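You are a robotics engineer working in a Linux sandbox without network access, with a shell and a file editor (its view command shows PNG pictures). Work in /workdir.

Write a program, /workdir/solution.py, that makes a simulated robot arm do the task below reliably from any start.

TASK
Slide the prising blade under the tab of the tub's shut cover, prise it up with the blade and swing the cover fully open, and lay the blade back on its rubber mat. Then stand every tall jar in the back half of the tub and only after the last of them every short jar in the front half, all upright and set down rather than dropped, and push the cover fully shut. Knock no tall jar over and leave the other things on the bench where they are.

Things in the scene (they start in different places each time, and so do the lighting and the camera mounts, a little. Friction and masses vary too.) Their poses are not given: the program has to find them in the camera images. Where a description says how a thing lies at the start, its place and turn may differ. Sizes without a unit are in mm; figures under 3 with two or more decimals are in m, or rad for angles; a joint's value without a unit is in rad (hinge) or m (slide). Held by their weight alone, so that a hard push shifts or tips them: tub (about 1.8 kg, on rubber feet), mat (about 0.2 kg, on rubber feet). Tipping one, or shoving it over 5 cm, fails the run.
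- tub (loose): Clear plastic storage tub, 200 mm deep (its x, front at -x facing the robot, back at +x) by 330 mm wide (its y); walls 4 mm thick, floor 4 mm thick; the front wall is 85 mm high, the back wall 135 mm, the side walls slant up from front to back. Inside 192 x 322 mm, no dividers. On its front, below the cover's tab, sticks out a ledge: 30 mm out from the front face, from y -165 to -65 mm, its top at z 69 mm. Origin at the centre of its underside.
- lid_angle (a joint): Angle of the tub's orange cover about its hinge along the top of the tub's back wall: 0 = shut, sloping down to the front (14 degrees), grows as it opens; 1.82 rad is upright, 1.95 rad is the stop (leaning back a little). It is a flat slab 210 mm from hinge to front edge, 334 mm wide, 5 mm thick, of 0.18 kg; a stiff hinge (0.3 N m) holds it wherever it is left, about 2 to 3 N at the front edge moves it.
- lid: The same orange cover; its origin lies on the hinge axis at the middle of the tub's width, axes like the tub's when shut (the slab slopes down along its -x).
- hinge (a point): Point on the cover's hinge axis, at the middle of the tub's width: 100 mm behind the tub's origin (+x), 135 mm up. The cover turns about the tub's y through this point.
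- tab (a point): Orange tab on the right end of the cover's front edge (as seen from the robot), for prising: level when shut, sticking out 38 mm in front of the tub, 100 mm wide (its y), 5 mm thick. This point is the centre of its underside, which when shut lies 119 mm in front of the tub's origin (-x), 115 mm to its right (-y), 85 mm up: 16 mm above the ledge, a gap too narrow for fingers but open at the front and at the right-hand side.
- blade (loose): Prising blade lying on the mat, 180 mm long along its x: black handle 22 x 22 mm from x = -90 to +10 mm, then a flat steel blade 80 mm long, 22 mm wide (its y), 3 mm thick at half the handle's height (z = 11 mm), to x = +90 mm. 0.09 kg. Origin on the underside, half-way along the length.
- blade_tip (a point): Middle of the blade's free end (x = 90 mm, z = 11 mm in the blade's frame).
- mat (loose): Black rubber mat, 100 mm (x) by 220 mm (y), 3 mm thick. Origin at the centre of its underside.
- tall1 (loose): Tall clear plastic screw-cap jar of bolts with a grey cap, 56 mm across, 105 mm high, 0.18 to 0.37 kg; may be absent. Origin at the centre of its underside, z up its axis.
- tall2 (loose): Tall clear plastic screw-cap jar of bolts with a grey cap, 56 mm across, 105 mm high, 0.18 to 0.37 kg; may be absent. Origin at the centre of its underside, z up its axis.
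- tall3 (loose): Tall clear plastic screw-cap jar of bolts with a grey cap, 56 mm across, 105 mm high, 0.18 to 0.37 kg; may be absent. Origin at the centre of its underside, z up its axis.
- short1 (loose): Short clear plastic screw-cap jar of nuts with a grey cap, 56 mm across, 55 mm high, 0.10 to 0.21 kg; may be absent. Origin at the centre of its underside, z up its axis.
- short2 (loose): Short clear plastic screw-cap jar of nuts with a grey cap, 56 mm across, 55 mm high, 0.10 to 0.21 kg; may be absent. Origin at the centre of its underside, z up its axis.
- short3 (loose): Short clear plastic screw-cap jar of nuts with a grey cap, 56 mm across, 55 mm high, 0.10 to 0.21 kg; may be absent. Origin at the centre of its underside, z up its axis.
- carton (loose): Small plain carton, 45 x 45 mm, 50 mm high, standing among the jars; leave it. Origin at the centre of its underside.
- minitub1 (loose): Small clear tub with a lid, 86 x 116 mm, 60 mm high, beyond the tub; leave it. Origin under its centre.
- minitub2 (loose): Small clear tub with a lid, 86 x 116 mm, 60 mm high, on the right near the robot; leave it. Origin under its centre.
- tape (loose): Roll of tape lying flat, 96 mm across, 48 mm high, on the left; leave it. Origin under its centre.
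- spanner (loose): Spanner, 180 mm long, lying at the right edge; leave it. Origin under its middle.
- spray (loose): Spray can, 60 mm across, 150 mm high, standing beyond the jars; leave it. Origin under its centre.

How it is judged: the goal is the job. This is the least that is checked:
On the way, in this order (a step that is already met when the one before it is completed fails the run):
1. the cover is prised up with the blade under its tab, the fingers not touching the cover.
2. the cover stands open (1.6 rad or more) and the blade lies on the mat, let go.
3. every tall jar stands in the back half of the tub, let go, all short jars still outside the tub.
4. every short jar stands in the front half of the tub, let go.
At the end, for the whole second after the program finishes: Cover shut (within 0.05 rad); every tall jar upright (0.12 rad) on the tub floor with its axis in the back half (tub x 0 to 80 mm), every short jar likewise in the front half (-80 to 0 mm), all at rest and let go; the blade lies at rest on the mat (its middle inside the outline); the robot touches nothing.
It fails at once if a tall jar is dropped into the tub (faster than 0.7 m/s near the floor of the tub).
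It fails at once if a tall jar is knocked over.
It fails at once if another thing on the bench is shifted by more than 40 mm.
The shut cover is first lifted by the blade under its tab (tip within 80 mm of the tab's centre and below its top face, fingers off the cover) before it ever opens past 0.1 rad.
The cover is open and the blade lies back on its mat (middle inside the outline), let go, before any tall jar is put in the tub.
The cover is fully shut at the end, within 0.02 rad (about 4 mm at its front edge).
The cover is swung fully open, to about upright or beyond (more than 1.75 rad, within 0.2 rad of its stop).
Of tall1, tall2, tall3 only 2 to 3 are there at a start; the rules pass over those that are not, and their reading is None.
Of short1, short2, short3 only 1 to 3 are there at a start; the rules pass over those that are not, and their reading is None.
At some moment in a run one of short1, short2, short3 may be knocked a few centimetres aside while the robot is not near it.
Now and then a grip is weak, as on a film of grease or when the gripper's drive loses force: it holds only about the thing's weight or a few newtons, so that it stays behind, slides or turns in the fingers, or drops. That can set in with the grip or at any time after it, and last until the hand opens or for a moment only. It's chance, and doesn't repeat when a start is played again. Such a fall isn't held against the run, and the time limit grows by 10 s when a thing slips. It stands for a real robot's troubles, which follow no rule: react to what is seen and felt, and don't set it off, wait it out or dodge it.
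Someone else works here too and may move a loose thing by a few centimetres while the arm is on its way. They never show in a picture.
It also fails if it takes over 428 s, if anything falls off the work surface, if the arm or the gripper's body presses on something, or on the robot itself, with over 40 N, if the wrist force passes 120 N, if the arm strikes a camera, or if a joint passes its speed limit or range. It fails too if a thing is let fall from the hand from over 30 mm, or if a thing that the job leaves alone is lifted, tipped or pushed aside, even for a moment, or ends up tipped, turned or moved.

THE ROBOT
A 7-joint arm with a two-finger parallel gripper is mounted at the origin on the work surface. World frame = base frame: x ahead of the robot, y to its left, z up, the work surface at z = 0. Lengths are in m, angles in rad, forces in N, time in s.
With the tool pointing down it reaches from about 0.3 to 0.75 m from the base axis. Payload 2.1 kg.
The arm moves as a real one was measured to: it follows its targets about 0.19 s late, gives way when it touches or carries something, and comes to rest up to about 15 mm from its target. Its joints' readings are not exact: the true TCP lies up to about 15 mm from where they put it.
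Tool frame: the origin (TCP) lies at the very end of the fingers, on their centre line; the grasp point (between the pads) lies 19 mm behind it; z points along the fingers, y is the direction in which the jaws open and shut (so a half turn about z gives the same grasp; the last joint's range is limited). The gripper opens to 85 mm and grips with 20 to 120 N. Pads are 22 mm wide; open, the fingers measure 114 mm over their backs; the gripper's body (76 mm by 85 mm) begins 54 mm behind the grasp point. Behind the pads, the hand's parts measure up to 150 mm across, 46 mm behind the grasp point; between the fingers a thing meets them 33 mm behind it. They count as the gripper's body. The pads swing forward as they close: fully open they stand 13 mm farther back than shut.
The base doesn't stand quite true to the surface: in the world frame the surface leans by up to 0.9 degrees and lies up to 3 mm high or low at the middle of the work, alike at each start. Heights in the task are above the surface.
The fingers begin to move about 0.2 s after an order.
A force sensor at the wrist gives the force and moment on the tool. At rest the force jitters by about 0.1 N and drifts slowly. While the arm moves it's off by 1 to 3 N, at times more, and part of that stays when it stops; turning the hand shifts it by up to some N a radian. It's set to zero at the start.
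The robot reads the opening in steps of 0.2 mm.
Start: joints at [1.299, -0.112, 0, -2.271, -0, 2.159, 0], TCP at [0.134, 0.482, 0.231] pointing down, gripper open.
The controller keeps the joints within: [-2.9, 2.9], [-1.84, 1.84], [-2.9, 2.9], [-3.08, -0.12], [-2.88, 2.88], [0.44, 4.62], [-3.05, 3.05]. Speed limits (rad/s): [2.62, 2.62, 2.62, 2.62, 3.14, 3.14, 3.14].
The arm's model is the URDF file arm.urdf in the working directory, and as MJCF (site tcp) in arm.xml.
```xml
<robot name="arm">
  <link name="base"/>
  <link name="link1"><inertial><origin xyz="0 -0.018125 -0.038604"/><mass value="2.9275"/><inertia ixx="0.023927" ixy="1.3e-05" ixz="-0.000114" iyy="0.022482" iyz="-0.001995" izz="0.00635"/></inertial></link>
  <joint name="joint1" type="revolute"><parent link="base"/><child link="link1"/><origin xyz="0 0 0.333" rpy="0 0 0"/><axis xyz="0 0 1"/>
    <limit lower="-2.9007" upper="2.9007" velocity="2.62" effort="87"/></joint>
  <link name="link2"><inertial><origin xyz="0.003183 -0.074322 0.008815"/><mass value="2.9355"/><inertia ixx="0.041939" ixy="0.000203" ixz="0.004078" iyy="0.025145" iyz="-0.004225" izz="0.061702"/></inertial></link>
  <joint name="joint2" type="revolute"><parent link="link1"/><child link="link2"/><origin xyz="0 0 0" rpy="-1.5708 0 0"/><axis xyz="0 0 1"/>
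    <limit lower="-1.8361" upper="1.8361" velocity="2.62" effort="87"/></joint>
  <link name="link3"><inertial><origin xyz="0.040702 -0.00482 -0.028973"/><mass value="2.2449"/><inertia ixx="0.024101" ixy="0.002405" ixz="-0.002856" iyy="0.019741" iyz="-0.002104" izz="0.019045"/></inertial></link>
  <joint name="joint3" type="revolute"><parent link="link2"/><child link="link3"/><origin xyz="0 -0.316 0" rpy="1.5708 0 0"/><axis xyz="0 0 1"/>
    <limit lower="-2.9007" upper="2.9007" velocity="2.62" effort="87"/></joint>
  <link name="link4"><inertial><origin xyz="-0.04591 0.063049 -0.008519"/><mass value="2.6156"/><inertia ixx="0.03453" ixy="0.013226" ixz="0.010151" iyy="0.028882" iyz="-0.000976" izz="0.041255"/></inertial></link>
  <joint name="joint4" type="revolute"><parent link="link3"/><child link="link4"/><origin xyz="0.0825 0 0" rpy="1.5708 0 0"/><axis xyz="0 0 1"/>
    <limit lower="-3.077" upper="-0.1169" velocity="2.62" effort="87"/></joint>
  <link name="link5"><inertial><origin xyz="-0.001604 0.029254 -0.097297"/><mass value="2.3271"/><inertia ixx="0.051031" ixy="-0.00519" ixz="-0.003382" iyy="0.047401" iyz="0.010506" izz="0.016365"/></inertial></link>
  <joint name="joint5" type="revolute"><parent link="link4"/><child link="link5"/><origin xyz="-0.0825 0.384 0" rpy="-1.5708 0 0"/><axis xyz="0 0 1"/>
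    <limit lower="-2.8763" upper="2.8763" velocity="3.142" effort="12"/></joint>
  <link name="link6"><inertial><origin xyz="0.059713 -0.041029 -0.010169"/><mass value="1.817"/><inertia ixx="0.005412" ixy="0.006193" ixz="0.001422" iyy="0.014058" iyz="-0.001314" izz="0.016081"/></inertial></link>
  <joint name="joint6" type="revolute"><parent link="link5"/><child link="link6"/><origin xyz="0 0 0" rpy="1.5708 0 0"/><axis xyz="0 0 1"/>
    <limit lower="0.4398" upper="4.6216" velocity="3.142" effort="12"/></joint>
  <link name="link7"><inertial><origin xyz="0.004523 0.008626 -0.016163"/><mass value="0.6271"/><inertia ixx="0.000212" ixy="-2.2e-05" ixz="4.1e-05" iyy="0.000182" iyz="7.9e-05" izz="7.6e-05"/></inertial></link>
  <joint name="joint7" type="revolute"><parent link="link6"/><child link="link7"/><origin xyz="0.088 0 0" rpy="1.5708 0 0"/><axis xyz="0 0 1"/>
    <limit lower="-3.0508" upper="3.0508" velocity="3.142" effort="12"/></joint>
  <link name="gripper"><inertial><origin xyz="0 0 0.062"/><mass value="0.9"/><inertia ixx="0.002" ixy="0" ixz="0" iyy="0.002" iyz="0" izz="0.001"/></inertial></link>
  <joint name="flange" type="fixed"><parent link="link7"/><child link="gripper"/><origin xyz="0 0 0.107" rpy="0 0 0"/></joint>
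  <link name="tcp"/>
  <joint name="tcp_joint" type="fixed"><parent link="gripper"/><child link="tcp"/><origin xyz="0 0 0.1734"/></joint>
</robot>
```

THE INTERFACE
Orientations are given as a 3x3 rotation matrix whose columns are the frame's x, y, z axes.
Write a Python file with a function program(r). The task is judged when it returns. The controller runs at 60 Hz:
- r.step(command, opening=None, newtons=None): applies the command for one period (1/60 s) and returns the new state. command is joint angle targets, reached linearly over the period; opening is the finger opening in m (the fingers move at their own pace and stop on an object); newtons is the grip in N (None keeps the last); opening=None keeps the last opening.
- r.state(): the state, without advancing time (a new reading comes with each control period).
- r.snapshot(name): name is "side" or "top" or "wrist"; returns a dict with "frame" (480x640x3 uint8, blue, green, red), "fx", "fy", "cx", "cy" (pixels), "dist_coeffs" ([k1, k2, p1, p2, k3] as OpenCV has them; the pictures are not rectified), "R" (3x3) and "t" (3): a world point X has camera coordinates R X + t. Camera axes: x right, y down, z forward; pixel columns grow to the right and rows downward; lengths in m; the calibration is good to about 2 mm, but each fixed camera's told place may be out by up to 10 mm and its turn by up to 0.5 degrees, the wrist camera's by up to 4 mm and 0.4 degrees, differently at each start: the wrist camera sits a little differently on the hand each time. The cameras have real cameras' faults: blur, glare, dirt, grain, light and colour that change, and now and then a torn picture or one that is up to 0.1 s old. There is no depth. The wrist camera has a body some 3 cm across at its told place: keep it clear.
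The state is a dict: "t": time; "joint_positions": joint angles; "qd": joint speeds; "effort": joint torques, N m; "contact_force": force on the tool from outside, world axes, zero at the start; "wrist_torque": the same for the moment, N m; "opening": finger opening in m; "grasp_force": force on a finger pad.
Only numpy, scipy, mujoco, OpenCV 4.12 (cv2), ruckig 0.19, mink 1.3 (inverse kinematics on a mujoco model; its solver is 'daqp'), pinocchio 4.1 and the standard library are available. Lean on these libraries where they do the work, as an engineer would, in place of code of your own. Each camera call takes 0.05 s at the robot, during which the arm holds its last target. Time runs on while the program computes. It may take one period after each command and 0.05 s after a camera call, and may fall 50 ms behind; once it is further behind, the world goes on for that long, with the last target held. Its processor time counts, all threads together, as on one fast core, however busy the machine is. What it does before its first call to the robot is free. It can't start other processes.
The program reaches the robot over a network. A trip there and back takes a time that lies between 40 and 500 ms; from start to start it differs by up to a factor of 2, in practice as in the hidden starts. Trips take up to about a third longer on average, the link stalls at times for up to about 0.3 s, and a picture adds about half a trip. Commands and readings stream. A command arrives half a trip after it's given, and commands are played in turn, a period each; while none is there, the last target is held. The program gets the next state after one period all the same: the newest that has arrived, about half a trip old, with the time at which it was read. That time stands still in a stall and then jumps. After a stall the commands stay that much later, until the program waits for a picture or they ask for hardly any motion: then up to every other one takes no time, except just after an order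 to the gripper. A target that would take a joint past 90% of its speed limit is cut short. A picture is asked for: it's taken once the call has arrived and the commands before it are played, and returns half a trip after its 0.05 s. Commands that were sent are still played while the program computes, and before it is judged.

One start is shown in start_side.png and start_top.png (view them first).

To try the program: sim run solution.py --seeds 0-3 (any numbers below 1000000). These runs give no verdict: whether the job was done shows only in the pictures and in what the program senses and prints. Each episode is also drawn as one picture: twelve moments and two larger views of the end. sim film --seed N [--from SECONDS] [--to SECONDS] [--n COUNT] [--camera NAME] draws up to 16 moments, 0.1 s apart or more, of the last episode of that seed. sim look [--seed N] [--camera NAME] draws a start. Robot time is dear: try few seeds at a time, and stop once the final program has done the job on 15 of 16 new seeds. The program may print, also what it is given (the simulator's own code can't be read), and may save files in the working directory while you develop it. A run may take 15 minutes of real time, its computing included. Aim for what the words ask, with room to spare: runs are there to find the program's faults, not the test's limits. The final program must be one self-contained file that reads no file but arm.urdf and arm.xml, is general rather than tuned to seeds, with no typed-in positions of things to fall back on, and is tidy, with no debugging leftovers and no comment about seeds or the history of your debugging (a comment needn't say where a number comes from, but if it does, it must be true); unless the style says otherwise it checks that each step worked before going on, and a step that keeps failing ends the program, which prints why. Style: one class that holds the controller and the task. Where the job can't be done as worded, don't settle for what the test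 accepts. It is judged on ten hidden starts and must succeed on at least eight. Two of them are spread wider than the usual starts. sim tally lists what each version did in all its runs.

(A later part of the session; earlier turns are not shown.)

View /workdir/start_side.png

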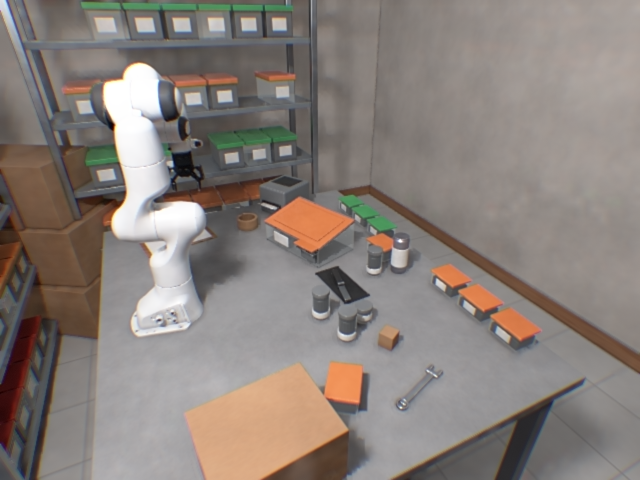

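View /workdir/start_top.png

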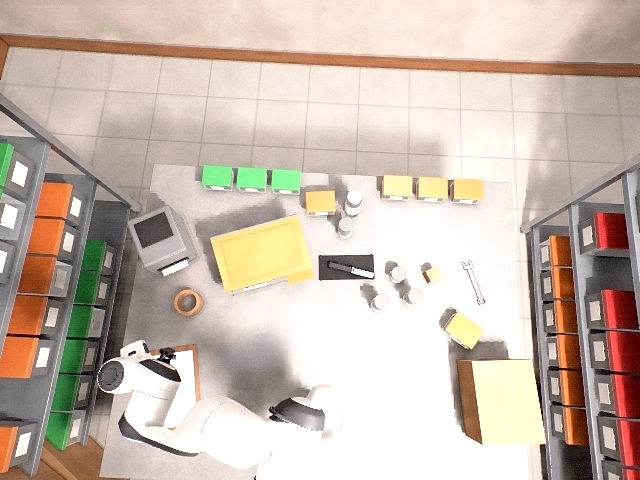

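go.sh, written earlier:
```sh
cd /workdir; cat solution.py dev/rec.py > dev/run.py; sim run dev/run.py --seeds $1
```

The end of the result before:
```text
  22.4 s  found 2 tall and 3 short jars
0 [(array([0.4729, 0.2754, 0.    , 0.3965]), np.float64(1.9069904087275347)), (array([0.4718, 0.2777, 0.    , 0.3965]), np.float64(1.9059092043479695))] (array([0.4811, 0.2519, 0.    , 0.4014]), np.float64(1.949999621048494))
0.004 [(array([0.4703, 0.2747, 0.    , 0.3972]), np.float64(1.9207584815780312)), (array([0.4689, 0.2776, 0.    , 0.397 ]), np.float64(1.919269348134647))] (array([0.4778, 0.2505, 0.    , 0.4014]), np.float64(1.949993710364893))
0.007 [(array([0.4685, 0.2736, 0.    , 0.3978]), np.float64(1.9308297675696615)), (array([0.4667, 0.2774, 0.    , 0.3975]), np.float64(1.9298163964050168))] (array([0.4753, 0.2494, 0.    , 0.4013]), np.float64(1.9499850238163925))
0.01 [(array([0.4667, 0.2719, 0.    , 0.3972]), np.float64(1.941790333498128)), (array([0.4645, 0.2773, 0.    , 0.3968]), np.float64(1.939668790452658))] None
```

```bash
cd /workdir; python - <<'E'
s=open('solution.py').read()
def rep(a,b):
    global s
    assert s.count(a)>=1,a
    s=s.replace(a,b)
rep('''    lower = placed(tub, swung(COVER_EDGES, angle))
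    upper = placed(tub, swung(COVER_EDGES + (-0.001, 0, 0.005), angle))''','''    behind_rod = (COVER_ACROSS & (COVER_EDGES[:, 0, 0] > 0))[:, None, None] * np.array([-0.0058, 0, -0.0015])
    lower = placed(tub, swung(COVER_EDGES + behind_rod, angle))
    upper = placed(tub, swung(COVER_EDGES + (-0.001, 0, 0.005), angle))''')
rep('''of its upper and lower edges, those that look farther out."""''','''of its upper and lower edges, those that look farther out.

    The hinge's rod hides the last few millimetres of the underside."""''')
rep('''COVER_EDGES = edges(COVER_CORNERS, 0.007, closed=True)
''','''COVER_EDGES = edges(COVER_CORNERS, 0.006, closed=True)
COVER_ACROSS = COVER_EDGES[:, 0, 0] == COVER_EDGES[:, 1, 0]
''')
rep('''    return (np.r_[fit[:2], 0, fit[3]], max(fit[4], 0)) if support > 0.55 else None
''','''    on_edge = find_edges(view, cover_outline(fit[:4], fit[4], view), 4, True).keep
    if support < 0.55 or min(on_edge[COVER_ACROSS].sum(), on_edge[~COVER_ACROSS].sum()) < 5:
        return None
    return np.r_[fit[:2], 0, fit[3]], max(fit[4], 0)
''')
open('solution.py','w').write(s)
E
time sh dev/go.sh 4-7
```

```text
seed 4: ran (203.04 s, 14.07 s of it while the program computed)
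  peaks (forces smoothed over 0.04 s; joint_speed as a share of its limit): {'wrist_N': 16.23, 'joint_speed': 0.45}
  printed:
      21.4 s  found 2 tall and 2 short jars
      26.9 s  # mat [-0.0002 -0.0004  0.      0.0034] 0.9230769230769231
      26.9 s  # blade [ 0.5335 -0.1214  0.0031  4.7878] clearance 0.03
      31.4 s  # at [ 0.0004 -0.0001  0.0017  0.0003 -0.0001]
      33.9 s  # in hand [-0.0024 -0.0005 -0.0003  0.0032] 1.0 99.50887084007263
      39.0 s  # in hand [-0.0032 -0.0003 -0.0008  0.0212] 0.896551724137931 99.320547580719
      40.4 s  # in hand [-0.0039 -0.0004 -0.0019  0.0245] 0.9827586206896551 99.32051181793213
      41.9 s  # in hand [-0.0046 -0.0014 -0.0026  0.0633] 0.9655172413793104 99.32427406311035
      44.5 s  # mat [ 0.0005  0.0007 -0.     -0.0037] 0.9393939393939394
      44.5 s  # in hand [-0.0024 -0.0002 -0.0003 -0.0012] 1.0 99.32000398635864
      49.1 s  # laid True [ 0.0006 -0.0003  0.0016 -0.0006 -0.0003]
      53.2 s  # mat [-0.0004  0.0001 -0.0002  0.0012] 0.9487179487179487
      53.2 s  # blade on mat at [ 0.0011 -0.0075  0.0032]
      57.1 s  # tub [-0.0005 -0.0001  0.     -0.0009] 0
      57.1 s  the cover stands at 0.00 rad
      61.2 s  # mat [ 0.     -0.     -0.0001  0.0004] 0.9487179487179487
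      61.2 s  # blade [ 0.5346 -0.0994  0.0032  1.4532] clearance 0.03
      65.8 s  # at [ 0.0005 -0.      0.002   0.0003 -0.0002]
      68.3 s  # in hand [-0.0057  0.0008 -0.0037  0.1051] 0.6019988224424165 2.3880254477262497
      68.3 s  the blade has slipped
      69.3 s  # laid True [ 0.0005 -0.0007  0.0194 -0.0003  0.0011]
      76.1 s  # mat [ 0.0012 -0.0002 -0.0001  0.0042] 0.9487179487179487
      76.1 s  # blade on mat at [0.0013 0.0024 0.0035]
      80.1 s  # tub [-0.      0.      0.      0.0005] 0
      80.1 s  the cover stands at 0.00 rad
      84.2 s  # mat [ 0.     -0.0002 -0.0001 -0.0005] 0.9487179487179487
      84.2 s  # blade [ 0.537  -0.0894  0.0035  1.4555] clearance 0.03
      88.8 s  # at [ 0.0005  0.      0.0018  0.0002 -0.0003]
      91.3 s  # in hand [-0.0027  0.0002 -0.0003 -0.0026] 1.0 22.410670816898346
      91.3 s  the blade has slipped
      93.2 s  # laid True [ 0.0003 -0.      0.0015  0.0001 -0.    ]
      97.2 s  # mat [ 0.0003 -0.     -0.0001  0.0011] 0.9487179487179487
      97.2 s  # blade on mat at [0.0019 0.0024 0.0035]
     101.1 s  # tub [ 0.     -0.      0.     -0.0004] 0
     101.1 s  the cover stands at 0.00 rad
     105.2 s  # mat [-0.     -0.     -0.0001  0.0003] 0.9487179487179487
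     105.2 s  # blade [ 0.5381 -0.0896  0.0035  1.4537] clearance 0.03
     109.8 s  # at [ 0.0003  0.0001  0.0015  0.0003 -0.0004]
     112.5 s  # in hand [-0.0028  0.0002  0.0001 -0.0088] 1.0 99.84468340873718
     115.9 s  # in hand [-0.0036 -0.0003 -0.001   0.024 ] 0.7931034482758621 99.58600044250488
     117.3 s  # in hand [ 0.0017 -0.0003 -0.0015  0.0214] 1.0 99.5875597000122
     118.8 s  # in hand [-0.0032 -0.0001 -0.0002  0.0218] 1.0 99.59314942359924
     121.5 s  # mat [ 0.0006 -0.     -0.     -0.0005] 0.9393939393939394
     121.5 s  # in hand [-0.0031 -0.0001  0.0001 -0.0069] 1.0 99.61633086204529
     126.5 s  # laid True [ 0.0023 -0.0006 -0.0003 -0.0005  0.0004]
     130.6 s  # mat [-0.0004  0.     -0.0002  0.0007] 0.9487179487179487
     130.6 s  # blade on mat at [ 0.004  -0.003   0.0034]
     134.5 s  # tub [ 0.  0.  0. -0.] 0
     134.5 s  the cover stands at 0.00 rad
     138.6 s  # mat [ 0.     -0.0001 -0.0001  0.0002] 0.9487179487179487
     138.6 s  # blade [ 0.5397 -0.0952  0.0033  1.474 ] clearance 0.03
     143.2 s  # at [ 0.0004 -0.0001  0.0018  0.0003 -0.0001]
     145.7 s  # in hand [-0.0025  0.0002 -0.0003 -0.0023] 1.0 99.75401043891907
     149.2 s  # in hand [-0.0032 -0.0003 -0.0012  0.0329] 0.8793103448275862 99.56476092338562
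     150.7 s  # in hand [-0.0034 -0.0002 -0.0019  0.0278] 0.9310344827586207 99.56330180168152
     152.2 s  # in hand [-0.0037 -0.0002 -0.0006  0.0234] 0.9827586206896551 99.57133054733276
     154.8 s  # mat [ 0.0006 -0.     -0.     -0.0001] 0.9393939393939394
     154.8 s  # in hand [-0.0028 -0.0001 -0.0004 -0.0006] 1.0 99.57022190093994
     159.4 s  # laid True [ 0.0008 -0.0001  0.002  -0.0005 -0.0003]
     163.4 s  # mat [-0.0003  0.     -0.0002  0.0012] 0.9487179487179487
     163.4 s  # blade on mat at [ 0.0021 -0.0073  0.0035]
     167.4 s  # tub [-0.     -0.      0.     -0.0002] 0
     167.4 s  the cover stands at 0.00 rad
     171.5 s  # mat [ 0.      0.     -0.0001 -0.0005] 0.9487179487179487
     171.5 s  # blade [ 0.5383 -0.0917  0.0035  1.4713] clearance 0.03
     175.9 s  # at [ 0.0005  0.      0.0019  0.0003 -0.0003]
     178.4 s  # in hand [-0.0026  0.0002 -0.0004 -0.0018] 1.0 100.13828158378601
     181.9 s  # in hand [-0.0035 -0.0003 -0.0011  0.036 ] 0.8103448275862069 99.85709309577942
     183.3 s  # in hand [-0.0037 -0.0002 -0.002   0.0297] 0.8620689655172413 99.85660314559937
     184.8 s  # in hand [-0.0023  0.0002  0.0002  0.0141] 0.9949740705818966 99.85080242156982
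     187.4 s  # mat [ 0.0005 -0.0001 -0.     -0.0004] 0.9393939393939394
     187.4 s  # in hand [-0.0023 -0.0001 -0.0004  0.0024] 0.9827586206896551 99.86275792121887
     192.0 s  # laid True [ 0.0009 -0.0002  0.0022 -0.0003 -0.0001]
     196.1 s  # mat [-0.0002  0.0001 -0.0002  0.0013] 0.9487179487179487
     196.1 s  # blade on mat at [ 0.002  -0.0074  0.0034]
     200.0 s  # tub [ 0.     -0.      0.      0.0003] 0
     200.0 s  the cover stands at 0.00 rad
     201.5 s  stopped: the cover could not be opened and the blade laid back
    saved 1
seed 5: ran (234.27 s, 6.46 s of it while the program computed)
  peaks (forces smoothed over 0.04 s; joint_speed as a share of its limit): {'wrist_N': 20.46, 'joint_speed': 0.45}; upsets: ['short3 knocked at 61.9 s']
  printed:
      21.9 s  found 2 tall and 3 short jars
      29.2 s  # mat [ 0.0012  0.0001 -0.0003 -0.0005] 0.9487179487179487
      29.2 s  # blade [ 0.4993 -0.0978  0.0029  1.1839] clearance 0.03
      33.8 s  # at [ 0.0005 -0.0001  0.0017  0.0003 -0.0003]
      36.5 s  # in hand [-0.0028  0.     -0.0017  0.023 ] 1.0 99.39790964126587
      40.1 s  # in hand [-0.0027  0.0002 -0.0007  0.0404] 0.9827586206896551 99.28014278411865
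      40.1 s  # tub [0.0008 0.0007 0.     0.0038] 0.0001973762026889567
      40.1 s  # slant 0.6000000000000001 0.03
      44.4 s  # touch True 0.001144431679261787
      50.3 s  # inserted [-0.1141 -0.125   0.0769]
      53.5 s  # in hand [-0.0035 -0.0001 -0.0014  0.0462] 0.8620689655172413 99.03361558914185
      57.4 s  # in hand [-0.0041  0.     -0.0025  0.0491] 0.9482758620689655 99.18778896331787
      61.4 s  # in hand [-0.0033  0.0001 -0.0011  0.0364] 0.9655172413793104 99.25918221473694
      61.4 s  # swung [ 0.1261 -0.1264  0.346 ] [ 0.1309 -0.125   0.3468]
      64.6 s  # mat [-0.     -0.0002 -0.      0.0009] 0.9393939393939394
      64.6 s  # in hand [-0.0026 -0.0002 -0.0018  0.0248] 1.0 99.27435636520386
      69.3 s  # laid True [ 0.0007 -0.0001  0.0016  0.0002 -0.0006]
      73.4 s  # mat [ 0.0001  0.0002 -0.0004 -0.    ] 0.9487179487179487
      73.4 s  # blade on mat at [-0.0002 -0.      0.0029]
      77.4 s  # tub [-0.0022  0.0004  0.     -0.0056] 1.970546210026926
      77.4 s  the cover stands at 1.97 rad
      82.0 s  # sees [(array([ 0.0002, -0.0008, -0.0016]), 1.58), (array([ 0.0643,  0.0386, -0.0499]), 1.53)]
      84.2 s  # sees [(array([-0.0035, -0.0007,  0.0034]), 1.29), (array([ 0.0637,  0.0377, -0.0477]), 1.14)]
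      84.2 s  # jar [ 0.5178 -0.431   0.1067] room 0.018 opening 0.084 turn 0.6017275725088377
      86.0 s  # close [(array([ 0.0028, -0.0001, -0.003 ]), 1.48)]
      88.2 s  # at [-0.0002  0.0004  0.001   0.0001 -0.0002]
      94.9 s  # tub [ 0.002   0.0015  0.     -0.0025] 1.9712361155145846
     101.9 s  # down [ 0.0008  0.0003  0.001  -0.0005  0.0042] 0.054119
     105.7 s  # placed [(array([0.0529, 0.0862, 0.108 ]), 1.71)]
     110.2 s  # sees [(array([ 0.0003, -0.0002, -0.0003]), 1.73)]
     110.2 s  # jar [ 0.3449 -0.338   0.1047] room 0.018 opening 0.084 turn -8.407520295627968e-05
     112.4 s  # close [(array([-0.0002, -0.0001,  0.0002]), 1.66)]
     114.6 s  # at [-0.0004  0.0008  0.0006  0.0009 -0.0005]
     121.2 s  # tub [ 0.0002  0.0001  0.     -0.0006] 1.9711635846584807
     127.2 s  # down [0.0011 0.0005 0.0004 0.0002 0.0051] 0.0543
     131.1 s  # placed [(array([ 0.0473, -0.0863,  0.1103]), 1.4)]
     140.5 s  2 tall jars are stowed
     143.8 s  # sees [(array([-0.0028, -0.0006,  0.0008]), 1.33)]
     143.8 s  # jar [ 0.6726 -0.1063  0.0549] room 0.018 opening 0.084 turn 0.0014826070530811475
     146.3 s  # close [(array([ 0.0033,  0.0006, -0.0025]), 1.57)]
     148.5 s  # at [-0.0001 -0.0003  0.0009 -0.0001 -0.0002]
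     154.2 s  # tub [-0.0002 -0.      0.      0.0007] 1.9711976680359158
     160.2 s  # down [ 0.001   0.0007  0.0017 -0.0011  0.0024] 0.053938
     164.2 s  # placed [(array([-0.0436,  0.0865,  0.0594]), 1.48)]
     168.3 s  # sees [(array([-0.0009,  0.0008,  0.0008]), 1.21)]
     168.3 s  # jar [ 0.5837 -0.2574  0.0566] room 0.018 opening 0.084 turn -0.0005435947552770992
     170.8 s  # close [(array([ 0.0016, -0.0009, -0.0031]), 1.57)]
     172.9 s  # at [ 0.0002  0.0002  0.0012  0.0001 -0.0002]
     179.1 s  # tub [-0.      0.0001  0.     -0.0007] 1.9712130194022017
     185.2 s  # down [ 0.0017  0.0005  0.0017 -0.0001  0.004 ] 0.053938
     189.3 s  # placed [(array([-0.0434, -0.086 ,  0.0596]), 1.6)]
     193.3 s  # sees [(array([-0.0029,  0.0003,  0.0004]), 1.31)]
     193.3 s  # jar [ 0.5826 -0.3903  0.0557] room 0.018 opening 0.084 turn 0.3019020096494557
     196.0 s  # close [(array([ 0.0024, -0.0009, -0.0013]), 1.62)]
     198.2 s  # at [ 0.0001  0.0001  0.0009 -0.      0.    ]
     205.0 s  # tub [-0.0003  0.0001  0.      0.0005] 1.9712105493319878
     211.0 s  # down [ 0.0028  0.0012 -0.0022 -0.0001  0.0082] 0.054119
     215.1 s  # placed [(array([-0.0435,  0.0003,  0.0601]), 1.53)]
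     216.3 s  3 short jars are stowed
     219.0 s  # tub [-0.0017 -0.0022  0.      0.0023] 1.9723086653224133
     219.0 s  the cover stands at 1.97 rad
     230.2 s  # pressed -0.0019156265913615605
     232.7 s  # tub [ 0.0018 -0.0011  0.      0.0017] 0.00028026395445842413
     232.7 s  the cover stands at 0.00 rad
     232.7 s  done
    saved 2
seed 6: ran (258.59 s, 10.03 s of it while the program computed)
  peaks (forces smoothed over 0.04 s; joint_speed as a share of its limit): {'wrist_N': 17.07, 'joint_speed': 0.45}; upsets: ['short1 knocked at 21.8 s']
  printed:
      20.6 s  found 2 tall and 2 short jars
      27.1 s  # mat [ 0.0002  0.0004 -0.0001  0.0005] 0.9487179487179487
      27.1 s  # blade [ 0.4601 -0.1125  0.0036  1.6368] clearance 0.01691234977700045
      31.5 s  # at [ 0.0007 -0.0002  0.0019  0.0001 -0.0002]
      33.9 s  # in hand [-0.0073  0.0006 -0.0042  0.1131] 0.8103448275862069 3.1804946064949036
      33.9 s  the blade has slipped
      36.1 s  # laid True [ 0.0024 -0.001  -0.0019 -0.0002  0.0026]
      39.9 s  # mat [ 0.0002  0.     -0.0001 -0.001 ] 0.9487179487179487
      39.9 s  # blade on mat at [ 0.0065 -0.008   0.0036]
      43.6 s  # tub [-0.0012 -0.0006  0.      0.0032] 0.00805659991609322
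      43.6 s  the cover stands at 0.01 rad
      47.7 s  # mat [-0.     -0.     -0.0001  0.0005] 0.9487179487179487
      47.7 s  # blade [ 0.4629 -0.1131  0.0036  1.6363] clearance 0.01454159703668686
      52.0 s  # at [ 0.0005 -0.0001  0.0017  0.0001 -0.0002]
      54.4 s  # in hand [-0.0028  0.0001 -0.0005 -0.0014] 0.9310344827586207 99.694504737854
      57.2 s  # in hand [-0.004  -0.0003 -0.0007  0.0357] 0.9310344827586207 99.4606339931488
      58.5 s  # in hand [-0.0048 -0.0004 -0.0015  0.0354] 1.0 99.45382833480835
      59.9 s  # in hand [-0.0009 -0.0003 -0.001   0.0274] 0.9655172413793104 99.44854617118835
      62.0 s  # mat [ 0.0004 -0.     -0.      0.0014] 0.9393939393939394
      62.0 s  # in hand [-0.0031 -0.0002 -0.0004  0.0215] 0.9827586206896551 99.44622874259949
      66.5 s  # laid True [ 0.001  -0.0003  0.0022 -0.0005  0.0001]
      70.3 s  # mat [ 0.0001  0.0001 -0.0001  0.0005] 0.9487179487179487
      70.3 s  # blade on mat at [ 0.0008 -0.0075  0.0034]
      74.0 s  # tub [-0.0001 -0.      0.      0.0001] 0.007041310583709993
      74.0 s  the cover stands at 0.01 rad
      78.2 s  # mat [ 0.     -0.0003 -0.0002  0.0001] 0.9487179487179487
      78.2 s  # blade [ 0.458  -0.1128  0.0034  1.5222] clearance 0.018218593489858496
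      82.7 s  # at [ 0.0006 -0.0002  0.0018  0.0002 -0.0001]
      85.0 s  # in hand [-0.0009  0.0001 -0.0005 -0.0038] 0.9655172413793104 99.57353353500366
      87.9 s  # in hand [-0.0023 -0.0003 -0.0009  0.0395] 1.0 99.29276704788208
      89.2 s  # in hand [-0.0024 -0.0004 -0.0018  0.0342] 1.0 99.29156541824341
      90.6 s  # in hand [-0.0019 -0.0002 -0.0011  0.0229] 1.0 99.28975939750671
      90.6 s  # tub [0.0021 0.0013 0.     0.0028] 0.007103182503267995
      90.6 s  # slant 0.6000000000000001 0.03
      94.8 s  # touch True 0.0013936034181152163
     100.2 s  # inserted [-0.114  -0.1247  0.0766]
     103.1 s  # in hand [-0.0026 -0.0003 -0.002   0.0421] 0.9373917415224272 98.95568132400513
     106.6 s  # in hand [-0.0024 -0.0002 -0.0015  0.0358] 0.9827586206896551 99.02260422706604
     110.3 s  # in hand [-0.0022 -0.0001 -0.0013  0.03  ] 1.0 99.48989510536194
     110.3 s  # swung [ 0.1227 -0.1249  0.3463] [ 0.1309 -0.125   0.3468]
     113.5 s  # mat [ 0.0002 -0.0001 -0.      0.0009] 0.9411764705882353
     113.5 s  # in hand [-0.0015 -0.0002 -0.0003  0.0199] 0.9482758620689655 99.28196668624878
     118.2 s  # laid True [ 0.0009 -0.0002  0.002   0.0003  0.0002]
     122.1 s  # mat [ 0.0003 -0.     -0.0002  0.0001] 0.9487179487179487
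     122.1 s  # blade on mat at [0.0005 0.0079 0.0035]
     125.8 s  # tub [-0.0015 -0.0002  0.     -0.0063] 1.966127557767183
     125.8 s  the cover stands at 1.97 rad
     129.1 s  # sees [(array([ 0.102 ,  0.1228, -0.0495]), 1.19), (array([ 0.0001, -0.0001, -0.0011]), 1.17)]
     129.1 s  # jar [ 0.5405 -0.21    0.1039] room 0.018 opening 0.084 turn 6.147862230088119e-05
     130.9 s  # close [(array([-0.0004,  0.0008,  0.0025]), 1.39)]
     133.0 s  # at [-0.0002  0.0002  0.0011  0.0001 -0.0004]
     139.6 s  # tub [ 0.0016  0.001   0.     -0.0016] 1.965920096295899
     145.1 s  # down [ 0.0014  0.0004  0.0036 -0.0002  0.0059] 0.054481
     148.6 s  # placed [(array([0.0483, 0.0866, 0.1105]), 1.06)]
     152.7 s  # sees [(array([ 0.0006, -0.0003, -0.0012]), 1.56)]
     152.7 s  # jar [ 0.4994 -0.4041  0.1038] room 0.018 opening 0.084 turn -0.0002257704855076481
     154.5 s  # close [(array([-0.    ,  0.0006,  0.0014]), 1.46)]
     156.6 s  # at [-0.0004  0.0005  0.001   0.     -0.0006]
     163.9 s  # tub [ 0.0002 -0.0002  0.      0.0006] 1.9660082728789816
     169.6 s  # down [ 0.0014  0.      0.0035 -0.0005  0.0059] 0.054481
     173.1 s  # placed [(array([ 0.0498, -0.0865,  0.1112]), 1.46)]
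     181.8 s  2 tall jars are stowed
     184.0 s  # sees [(array([ 0.0005, -0.001 , -0.0017]), 1.45)]
     184.0 s  # jar [ 0.3729 -0.2916  0.0542] room 0.017910300072508014 opening 0.084 turn -0.7488735354846967
     185.9 s  # close [(array([ 0.0002,  0.    , -0.0003]), 1.67)]
     187.9 s  # at [ 0.0005 -0.0004  0.0008 -0.0002 -0.0006]
     195.4 s  # tub [ 0.0001 -0.0004  0.      0.0016] 1.9658943415571686
     200.9 s  # down [ 0.0021  0.0004  0.0035 -0.0001  0.005 ] 0.054119
     204.6 s  # placed [(array([-0.0465,  0.0853,  0.0611]), 1.32)]
     208.8 s  # sees []
     211.4 s  # sees [(array([ 0.0001, -0.0001, -0.0007]), 1.31)]
     211.4 s  # jar [ 0.6408 -0.0872  0.0561] room 0.016165842199399955 opening 0.084 turn -1.0498399764924902
     213.3 s  # close [(array([ 0.0019, -0.0023, -0.0033]), 1.09)]
     215.3 s  # at [ 0.0003 -0.0001  0.0013 -0.0001 -0.0001]
     222.6 s  # tub [-0.      0.0003  0.     -0.0014] 1.966107711430269
     228.4 s  # down [ 0.0022 -0.0001  0.0021 -0.0003  0.005 ] 0.054119
     232.1 s  # placed [(array([-0.0449, -0.087 ,  0.0608]), 1.45)]
     240.5 s  2 short jars are stowed
     244.1 s  # tub [-0.0015 -0.001   0.      0.0021] 1.9650458039659866
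     244.1 s  the cover stands at 1.97 rad
     254.7 s  # pressed 0.0016155918467068014
     257.1 s  # tub [-0.0001 -0.0003  0.     -0.0011] 0
     257.1 s  the cover stands at 0.00 rad
     257.1 s  done
    saved 4
seed 7: ran (222.19 s, 14.31 s of it while the program computed)
  peaks (forces smoothed over 0.04 s; joint_speed as a share of its limit): {'wrist_N': 15.26, 'joint_speed': 0.45}; upsets: ['short1 knocked at 37.9 s']
  printed:
      22.6 s  found 3 tall and 2 short jars
      29.4 s  # mat [-0.0002  0.0008  0.0001  0.0035] 0.9487179487179487
      29.4 s  # blade [ 0.5505 -0.0673  0.0034  1.584 ] clearance 0.02560907910202628
      34.2 s  # at [ 0.0004 -0.      0.0018  0.0004 -0.0006]
      36.9 s  # in hand [-0.0023  0.0001 -0.0006  0.0101] 1.0 100.14760136604309
      40.4 s  # in hand [-0.0038 -0.0005 -0.0015  0.0392] 1.0 99.96776819229126
      42.0 s  # in hand [-0.0039 -0.0005 -0.0015  0.0398] 1.0 99.96953845024109
      43.7 s  # in hand [-0.0036 -0.0004 -0.0014  0.0346] 0.9655172413793104 99.96034741401672
      46.5 s  # mat [ 0.0003 -0.0002 -0.      0.0008] 0.9393939393939394
      46.5 s  # in hand [-0.0034 -0.0003 -0.0013  0.0314] 0.9827586206896551 99.94719386100769
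      51.2 s  # laid True [ 0.0009  0.0001  0.0022 -0.0001 -0.0009]
      55.5 s  # mat [-0.0001  0.0005  0.0001  0.0005] 0.9487179487179487
      55.5 s  # blade on mat at [ 0.0018 -0.0003  0.0036]
      59.5 s  # tub [-0.0001  0.0003  0.     -0.0025] 0
      59.5 s  the cover stands at 0.00 rad
      63.7 s  # mat [-0.     -0.0003  0.     -0.0005] 0.9487179487179487
      63.7 s  # blade [ 0.5448 -0.0678  0.0035  1.6652] clearance 0.03
      68.4 s  # at [ 0.0005  0.      0.002   0.0004 -0.0004]
      71.3 s  # in hand [-0.0065  0.0006 -0.0043  0.1174] 0.8793103448275862 6.215005964040756
      71.3 s  the blade has slipped
      72.4 s  # laid True [ 0.0006 -0.0005  0.0189 -0.0005  0.0007]
      79.4 s  # mat [ 0.0018 -0.0003  0.0001  0.0046] 0.9487179487179487
      79.4 s  # blade on mat at [0.0017 0.0019 0.0035]
      83.4 s  # tub [-0.0001  0.0001  0.     -0.0012] 0
      83.4 s  the cover stands at 0.00 rad
      87.5 s  # mat [ 0.0001 -0.0001  0.     -0.0001] 0.9487179487179487
      87.5 s  # blade [ 0.5463 -0.0659  0.0035  1.6698] clearance 0.03
      92.2 s  # at [ 0.0004 -0.      0.002   0.0004 -0.0003]
      95.0 s  # in hand [-0.0022  0.0001 -0.0005  0.012 ] 1.0 100.28967261314392
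      98.5 s  # in hand [-0.0038 -0.0005 -0.0016  0.0402] 1.0 100.21895170211792
     100.1 s  # in hand [-0.0039 -0.0005 -0.0016  0.0412] 1.0 100.19839525222778
     101.7 s  # in hand [-0.0037 -0.0004 -0.0015  0.037 ] 0.9827586206896551 100.19636750221252
     104.4 s  # mat [ 0.0004  0.0001 -0.      0.0015] 0.9393939393939394
     104.4 s  # in hand [-0.0034 -0.0003 -0.0013  0.033 ] 0.9819675314015356 100.18162965774536
     109.2 s  # laid True [ 0.0009 -0.0002  0.0024 -0.0003 -0.0003]
     113.4 s  # mat [-0.0002  0.      0.0001  0.0001] 0.9487179487179487
     113.4 s  # blade on mat at [ 0.0018 -0.0002  0.0036]
     117.4 s  # tub [0.     0.     0.     0.0008] 0
     117.4 s  the cover stands at 0.00 rad
     121.5 s  # mat [ 0.0001 -0.0001  0.0001 -0.0006] 0.9487179487179487
     121.5 s  # blade [ 0.5471 -0.0682  0.0034  1.6704] clearance 0.028997370407269577
     126.2 s  # at [ 0.0004 -0.0001  0.0019  0.0004 -0.0001]
     128.9 s  # in hand [-0.002   0.     -0.0005  0.0101] 1.0 100.28152585029602
     132.4 s  # in hand [-0.0036 -0.0005 -0.0015  0.0382] 1.0 100.2335250377655
     134.0 s  # in hand [-0.0037 -0.0005 -0.0015  0.0394] 1.0 100.22873640060425
     135.6 s  # in hand [-0.0035 -0.0004 -0.0014  0.0362] 0.9827586206896551 100.22643327713013
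     138.3 s  # mat [ 0.0004 -0.0004 -0.      0.0012] 0.9393939393939394
     138.3 s  # in hand [-0.0032 -0.0003 -0.0013  0.0309] 0.9801429880076441 100.18739819526672
     143.1 s  # laid True [ 0.0009 -0.0001  0.0023 -0.     -0.0005]
     147.3 s  # mat [-0.0001  0.0003  0.0001  0.0003] 0.9487179487179487
     147.3 s  # blade on mat at [ 0.0018 -0.0004  0.0034]
     151.2 s  # tub [ 0. -0.  0. -0.] 0
     151.2 s  the cover stands at 0.00 rad
     155.3 s  # mat [ 0.     -0.0001  0.0001 -0.0006] 0.9487179487179487
     155.3 s  # blade [ 0.5474 -0.0684  0.0035  1.6715] clearance 0.02861474220927561
     160.1 s  # at [ 0.0004 -0.0001  0.0019  0.0003 -0.0002]
     162.8 s  # in hand [-0.002   0.     -0.0005  0.0114] 1.0 100.25065541267395
     166.4 s  # in hand [-0.0036 -0.0005 -0.0015  0.0386] 1.0 100.20286202430725
     167.9 s  # in hand [-0.0037 -0.0005 -0.0015  0.0397] 1.0 100.19077062606812
     169.5 s  # in hand [-0.0034 -0.0004 -0.0014  0.0348] 0.9655172413793104 100.18992304801941
     172.3 s  # mat [ 0.0004 -0.0001 -0.      0.0013] 0.9393939393939394
     172.3 s  # in hand [-0.0031 -0.0003 -0.0013  0.0317] 0.9827586206896551 100.15596628189087
     177.1 s  # laid True [ 0.0009 -0.0002  0.0024 -0.0002 -0.0004]
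     181.3 s  # mat [-0.0001  0.0001  0.0001  0.0001] 0.9487179487179487
     181.3 s  # blade on mat at [ 0.0018 -0.0002  0.0035]
     185.2 s  # tub [-0.0001 -0.      0.     -0.    ] 0
     185.2 s  the cover stands at 0.00 rad
     189.4 s  # mat [ 0.     -0.      0.     -0.0001] 0.9487179487179487
     189.4 s  # blade [ 0.5477 -0.0684  0.0035  1.6713] clearance 0.02846326251183663
     194.1 s  # at [ 0.0004  0.      0.0018  0.0005 -0.0004]
     196.8 s  # in hand [-0.0021  0.0001 -0.0005  0.0108] 1.0 100.29854893684387
     200.3 s  # in hand [-0.0037 -0.0005 -0.0015  0.0389] 1.0 100.24292707443237
     201.9 s  # in hand [-0.0038 -0.0005 -0.0015  0.0399] 1.0 100.23406863212585
     203.4 s  # in hand [-0.0035 -0.0004 -0.0015  0.0366] 0.9827586206896551 100.23068189620972
     206.2 s  # mat [ 0.0004 -0.0004 -0.     -0.    ] 0.9393939393939394
     206.2 s  # in hand [-0.0033 -0.0003 -0.0013  0.0317] 0.9827586206896551 100.18806338310242
     210.9 s  # laid True [ 0.001   0.      0.0023 -0.0005 -0.0007]
     215.2 s  # mat [-0.0001  0.0004  0.0001  0.0017] 0.9487179487179487
     215.2 s  # blade on mat at [ 0.002  -0.0005  0.0035]
     219.1 s  # tub [-0.  0.  0.  0.] 0
     219.1 s  the cover stands at 0.00 rad
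     220.6 s  stopped: the cover could not be opened and the blade laid back
    saved 3
seed 4 drawn, picture: /workdir/pics/film_13_4.png
seed 5 drawn, picture: /workdir/pics/film_13_5.png
seed 6 drawn, picture: /workdir/pics/film_13_6.png
seed 7 drawn, picture: /workdir/pics/film_13_7.png
4 run

real	4m43.731s
user	0m0.021s
sys	0m0.017s
```

```bash
cd /workdir; python dev/pics.py 1 33 70; python - <<'E'
import pickle,numpy as np
for k in (1,2,3,4):
    L,_=pickle.load(open(f'data/r{k}.pkl','rb')); t,w,f=L[:,0],L[:,21],L[:,22]
    on=f>.3; idx=np.where(np.diff(on.astype(int))==1)[0]; end=np.where(np.diff(on.astype(int))==-1)[0]
    for a,b in zip(idx,end):
        if t[b]-t[a]>.2: print(k,round(t[a],1),round(t[b],1),[ (int(f[i])) for i in range(a+3,min(b,a+200),8)], int(f[a+10:b-10].min()) if b-a>25 else '')
E
```

View /workdir/pics/m.png

```text
1 32.1 49.6 [99, 99, 99, 99, 99, 99, 99, 99, 99, 99, 99, 99, 99, 99, 99, 99, 99, 99, 99, 99, 99, 99, 99, 99, 99] 99
1 66.5 72.4 [100, 100, 33, 2, 2, 2, 2, 1, 2, 2, 2, 2, 2, 20, 20, 20, 20, 20, 20, 21, 20, 20, 20, 20, 20] 1
1 89.4 93.6 [99, 100, 28, 22, 22, 22, 22, 22, 22, 22, 22, 22, 22, 22, 22, 22, 22, 22, 22, 22, 22, 22, 22, 22, 23] 22
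1 110.6 127.0 [79, 100, 100, 100, 100, 100, 99, 99, 99, 99, 99, 99, 99, 99, 99, 99, 99, 99, 99, 99, 99, 99, 99, 99, 99] 5
1 143.8 159.9 [99, 100, 100, 100, 100, 100, 99, 99, 99, 99, 99, 99, 99, 99, 99, 99, 99, 99, 99, 99, 99, 99, 99, 99, 99] 99
1 176.6 192.5 [76, 100, 100, 100, 100, 100, 100, 100, 100, 100, 100, 100, 100, 100, 100, 100, 100, 100, 100, 100, 100, 100, 100, 100, 100] 99
2 34.6 69.8 [99, 100, 100, 100, 100, 100, 99, 99, 99, 99, 99, 99, 99, 99, 99, 99, 99, 99, 99, 99, 99, 99, 99, 99, 99] 99
2 88.9 102.5 [84, 85, 85, 85, 85, 84, 84, 84, 84, 84, 84, 84, 84, 84, 84, 84, 84, 84, 84, 84, 84, 84, 84, 84, 84] 84
2 115.3 127.8 [84, 85, 85, 85, 85, 85, 85, 85, 85, 85, 85, 85, 85, 85, 85, 85, 85, 85, 85, 85, 85, 85, 84, 84, 84] 84
2 149.1 160.7 [84, 84, 84, 84, 84, 84, 84, 84, 84, 84, 84, 84, 84, 84, 84, 84, 84, 84, 84, 84, 84, 84, 84, 84, 84] 84
2 173.6 185.9 [83, 84, 84, 84, 84, 84, 84, 84, 84, 84, 84, 84, 84, 84, 84, 84, 84, 84, 84, 84, 84, 84, 84, 84, 84] 84
2 199.0 211.5 [83, 84, 30, 26, 26, 26, 26, 26, 26, 26, 26, 26, 26, 26, 26, 26, 26, 26, 26, 26, 26, 26, 26, 26, 26] 26
2 224.6 227.8 [0, 0, 0, 0, 0, 0, 0, 0, 0, 0, 0, 0, 0, 0, 0, 0, 0, 0, 0, 0, 0, 0, 0, 0] 0
2 228.3 230.7 [0, 0, 0, 0, 0, 0, 0, 0, 0, 6, 4, 4, 5, 7, 8, 10, 6, 3] 0
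3 34.9 51.8 [99, 100, 100, 100, 100, 100, 100, 100, 100, 100, 100, 100, 100, 100, 100, 100, 100, 100, 100, 100, 100, 100, 100, 100, 100] 99
3 69.1 75.7 [99, 100, 20, 6, 6, 6, 6, 6, 6, 5, 4, 6, 6, 6, 6, 20, 20, 20, 20, 20, 20, 21, 21, 21, 20] 4
3 93.0 109.8 [101, 100, 100, 100, 100, 100, 100, 100, 100, 100, 100, 100, 100, 100, 100, 100, 100, 100, 100, 100, 100, 100, 100, 100, 100] 100
3 127.0 143.6 [101, 100, 100, 100, 100, 100, 100, 100, 100, 100, 100, 100, 100, 100, 100, 100, 100, 100, 100, 100, 100, 100, 100, 100, 100] 100
3 160.8 177.6 [99, 100, 100, 100, 100, 100, 100, 100, 100, 100, 100, 100, 100, 100, 100, 100, 100, 100, 100, 100, 100, 100, 100, 100, 100] 100
3 194.8 211.5 [99, 100, 100, 100, 100, 100, 100, 100, 100, 100, 100, 100, 100, 100, 100, 100, 100, 100, 100, 100, 100, 100, 100, 100, 100] 100
4 32.2 36.4 [99, 100, 6, 3, 3, 3, 2, 2, 3, 3, 3, 3, 19, 19, 7, 7, 7, 7, 7, 7, 7, 7, 7, 7, 2] 2
4 52.6 66.8 [99, 100, 100, 100, 100, 99, 99, 99, 99, 99, 99, 99, 99, 99, 99, 99, 99, 99, 99, 99, 99, 99, 99, 99, 99] 99
4 83.3 118.7 [100, 99, 99, 99, 99, 99, 99, 99, 99, 99, 99, 99, 99, 99, 99, 99, 99, 99, 99, 99, 99, 99, 99, 99, 99] 98
4 133.5 145.5 [84, 85, 85, 85, 85, 84, 84, 84, 84, 84, 84, 84, 84, 84, 84, 84, 84, 84, 84, 84, 84, 84, 84, 84, 84] 84
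4 157.2 170.0 [84, 85, 85, 85, 85, 84, 84, 84, 84, 84, 84, 84, 84, 84, 84, 84, 84, 84, 84, 84, 84, 84, 84, 84, 84] 84
4 188.5 201.3 [84, 85, 84, 84, 84, 84, 84, 84, 84, 84, 84, 84, 84, 84, 84, 84, 84, 84, 84, 84, 84, 84, 84, 84, 84] 84
4 215.8 228.8 [84, 84, 84, 84, 84, 84, 84, 84, 84, 84, 84, 84, 84, 84, 84, 84, 84, 84, 84, 84, 84, 84, 84, 84, 84] 84
4 249.3 255.1 [0, 0, 0, 0, 0, 0, 0, 0, 0, 0, 0, 0, 0, 0, 0, 0, 0, 0, 0, 0, 0, 0, 0, 0, 0] 0
```

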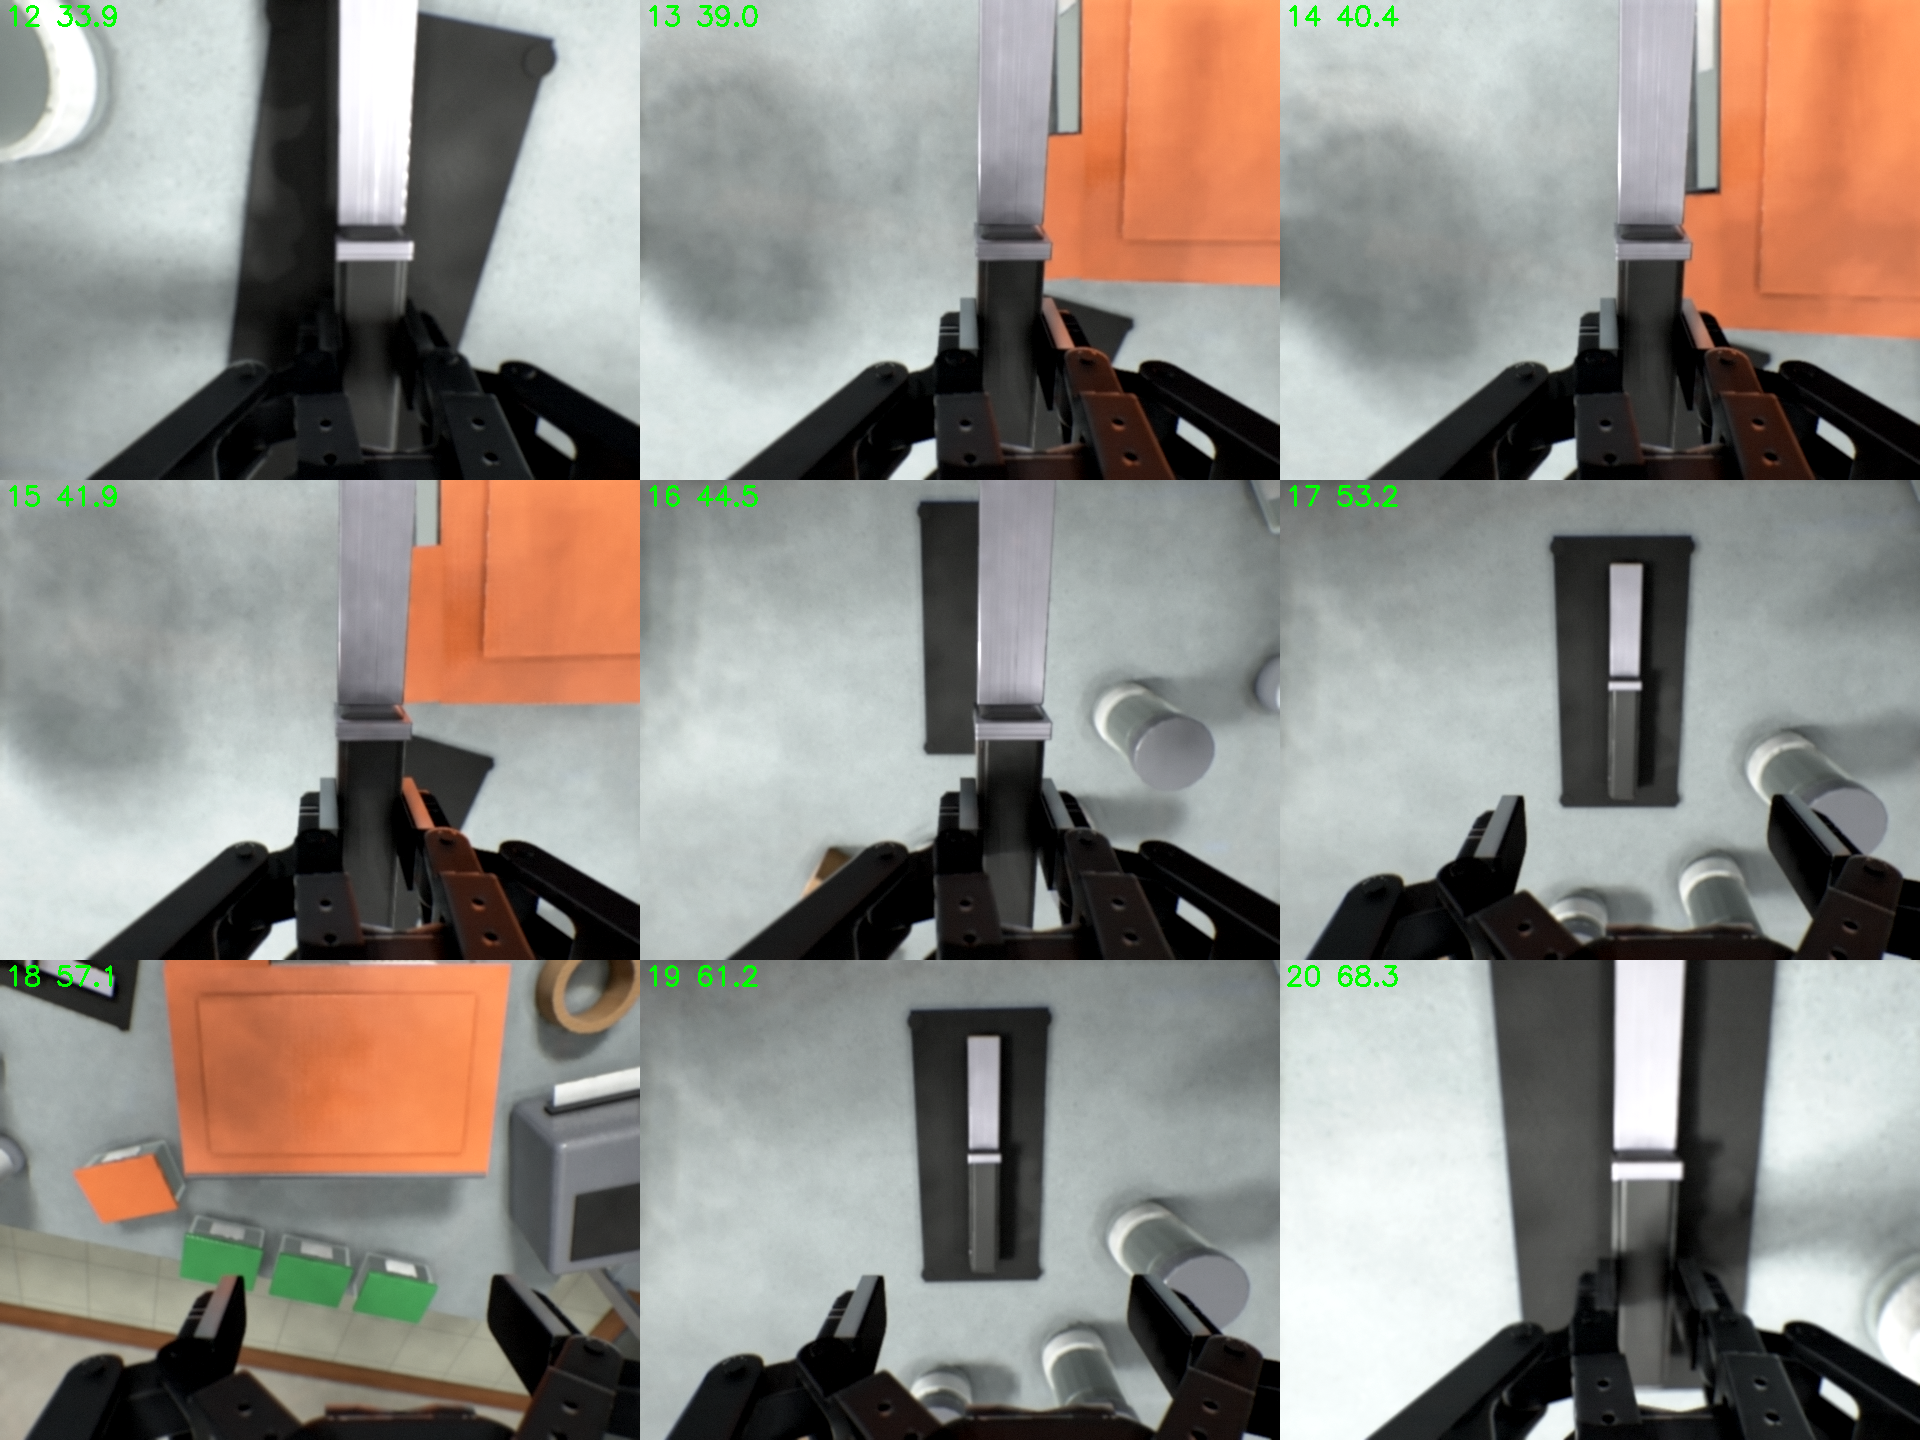

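```bash
cd /workdir; cat >> dev/off.py <<'E'
def replay(k):
    log,pics=pickle.load(open(f'data/r{k}.pkl','rb'))
    T=TubTask(Fake(pics)); T.say=lambda m:None; V=[T.look() for _ in pics[:11]]; T.study(V[1:]); return T,V+[T.look() for _ in pics[11:]],pics
E
cat > dev/t7.py <<'E'
from off import *
T,V,P=replay(1); ims=[]; print(T.blade,T.values)
for i in (11,17,19):
    b=find_blade([V[i]],T.mat,.05,MAT_TOP); print(b); ims.append(draw(V[i],[placed(b,BLADE_EDGES[::2,0]),placed(T.mat,MAT_EDGES)])[:800,500:900])
for i in (12,16):
    p,R=T.tool(V[i].q); ims.append(draw(V[i],[((HELD_EDGES[:,0]-BLADE_GRIP)*(-1,1,-1))@R.T+p])[:800,550:950])
cv2.imwrite('pics/m.png',np.hstack(ims))
E
python dev/t7.py
```

View /workdir/pics/m.png

```text
[ 0.5346 -0.1208  0.0028  4.7786] [ 0.0108 -0.0035 -0.0079  0.0196  0.0026  0.0131  0.0021  0.0134 -0.0004  0.0004 -0.0004 -0.0029  0.0014  0.0004  0.0054]
[ 0.5343 -0.1213  0.0033  4.7723]
[ 0.5346 -0.0988  0.0032  1.4508]
[ 0.5346 -0.0993  0.0032  1.4523]
```

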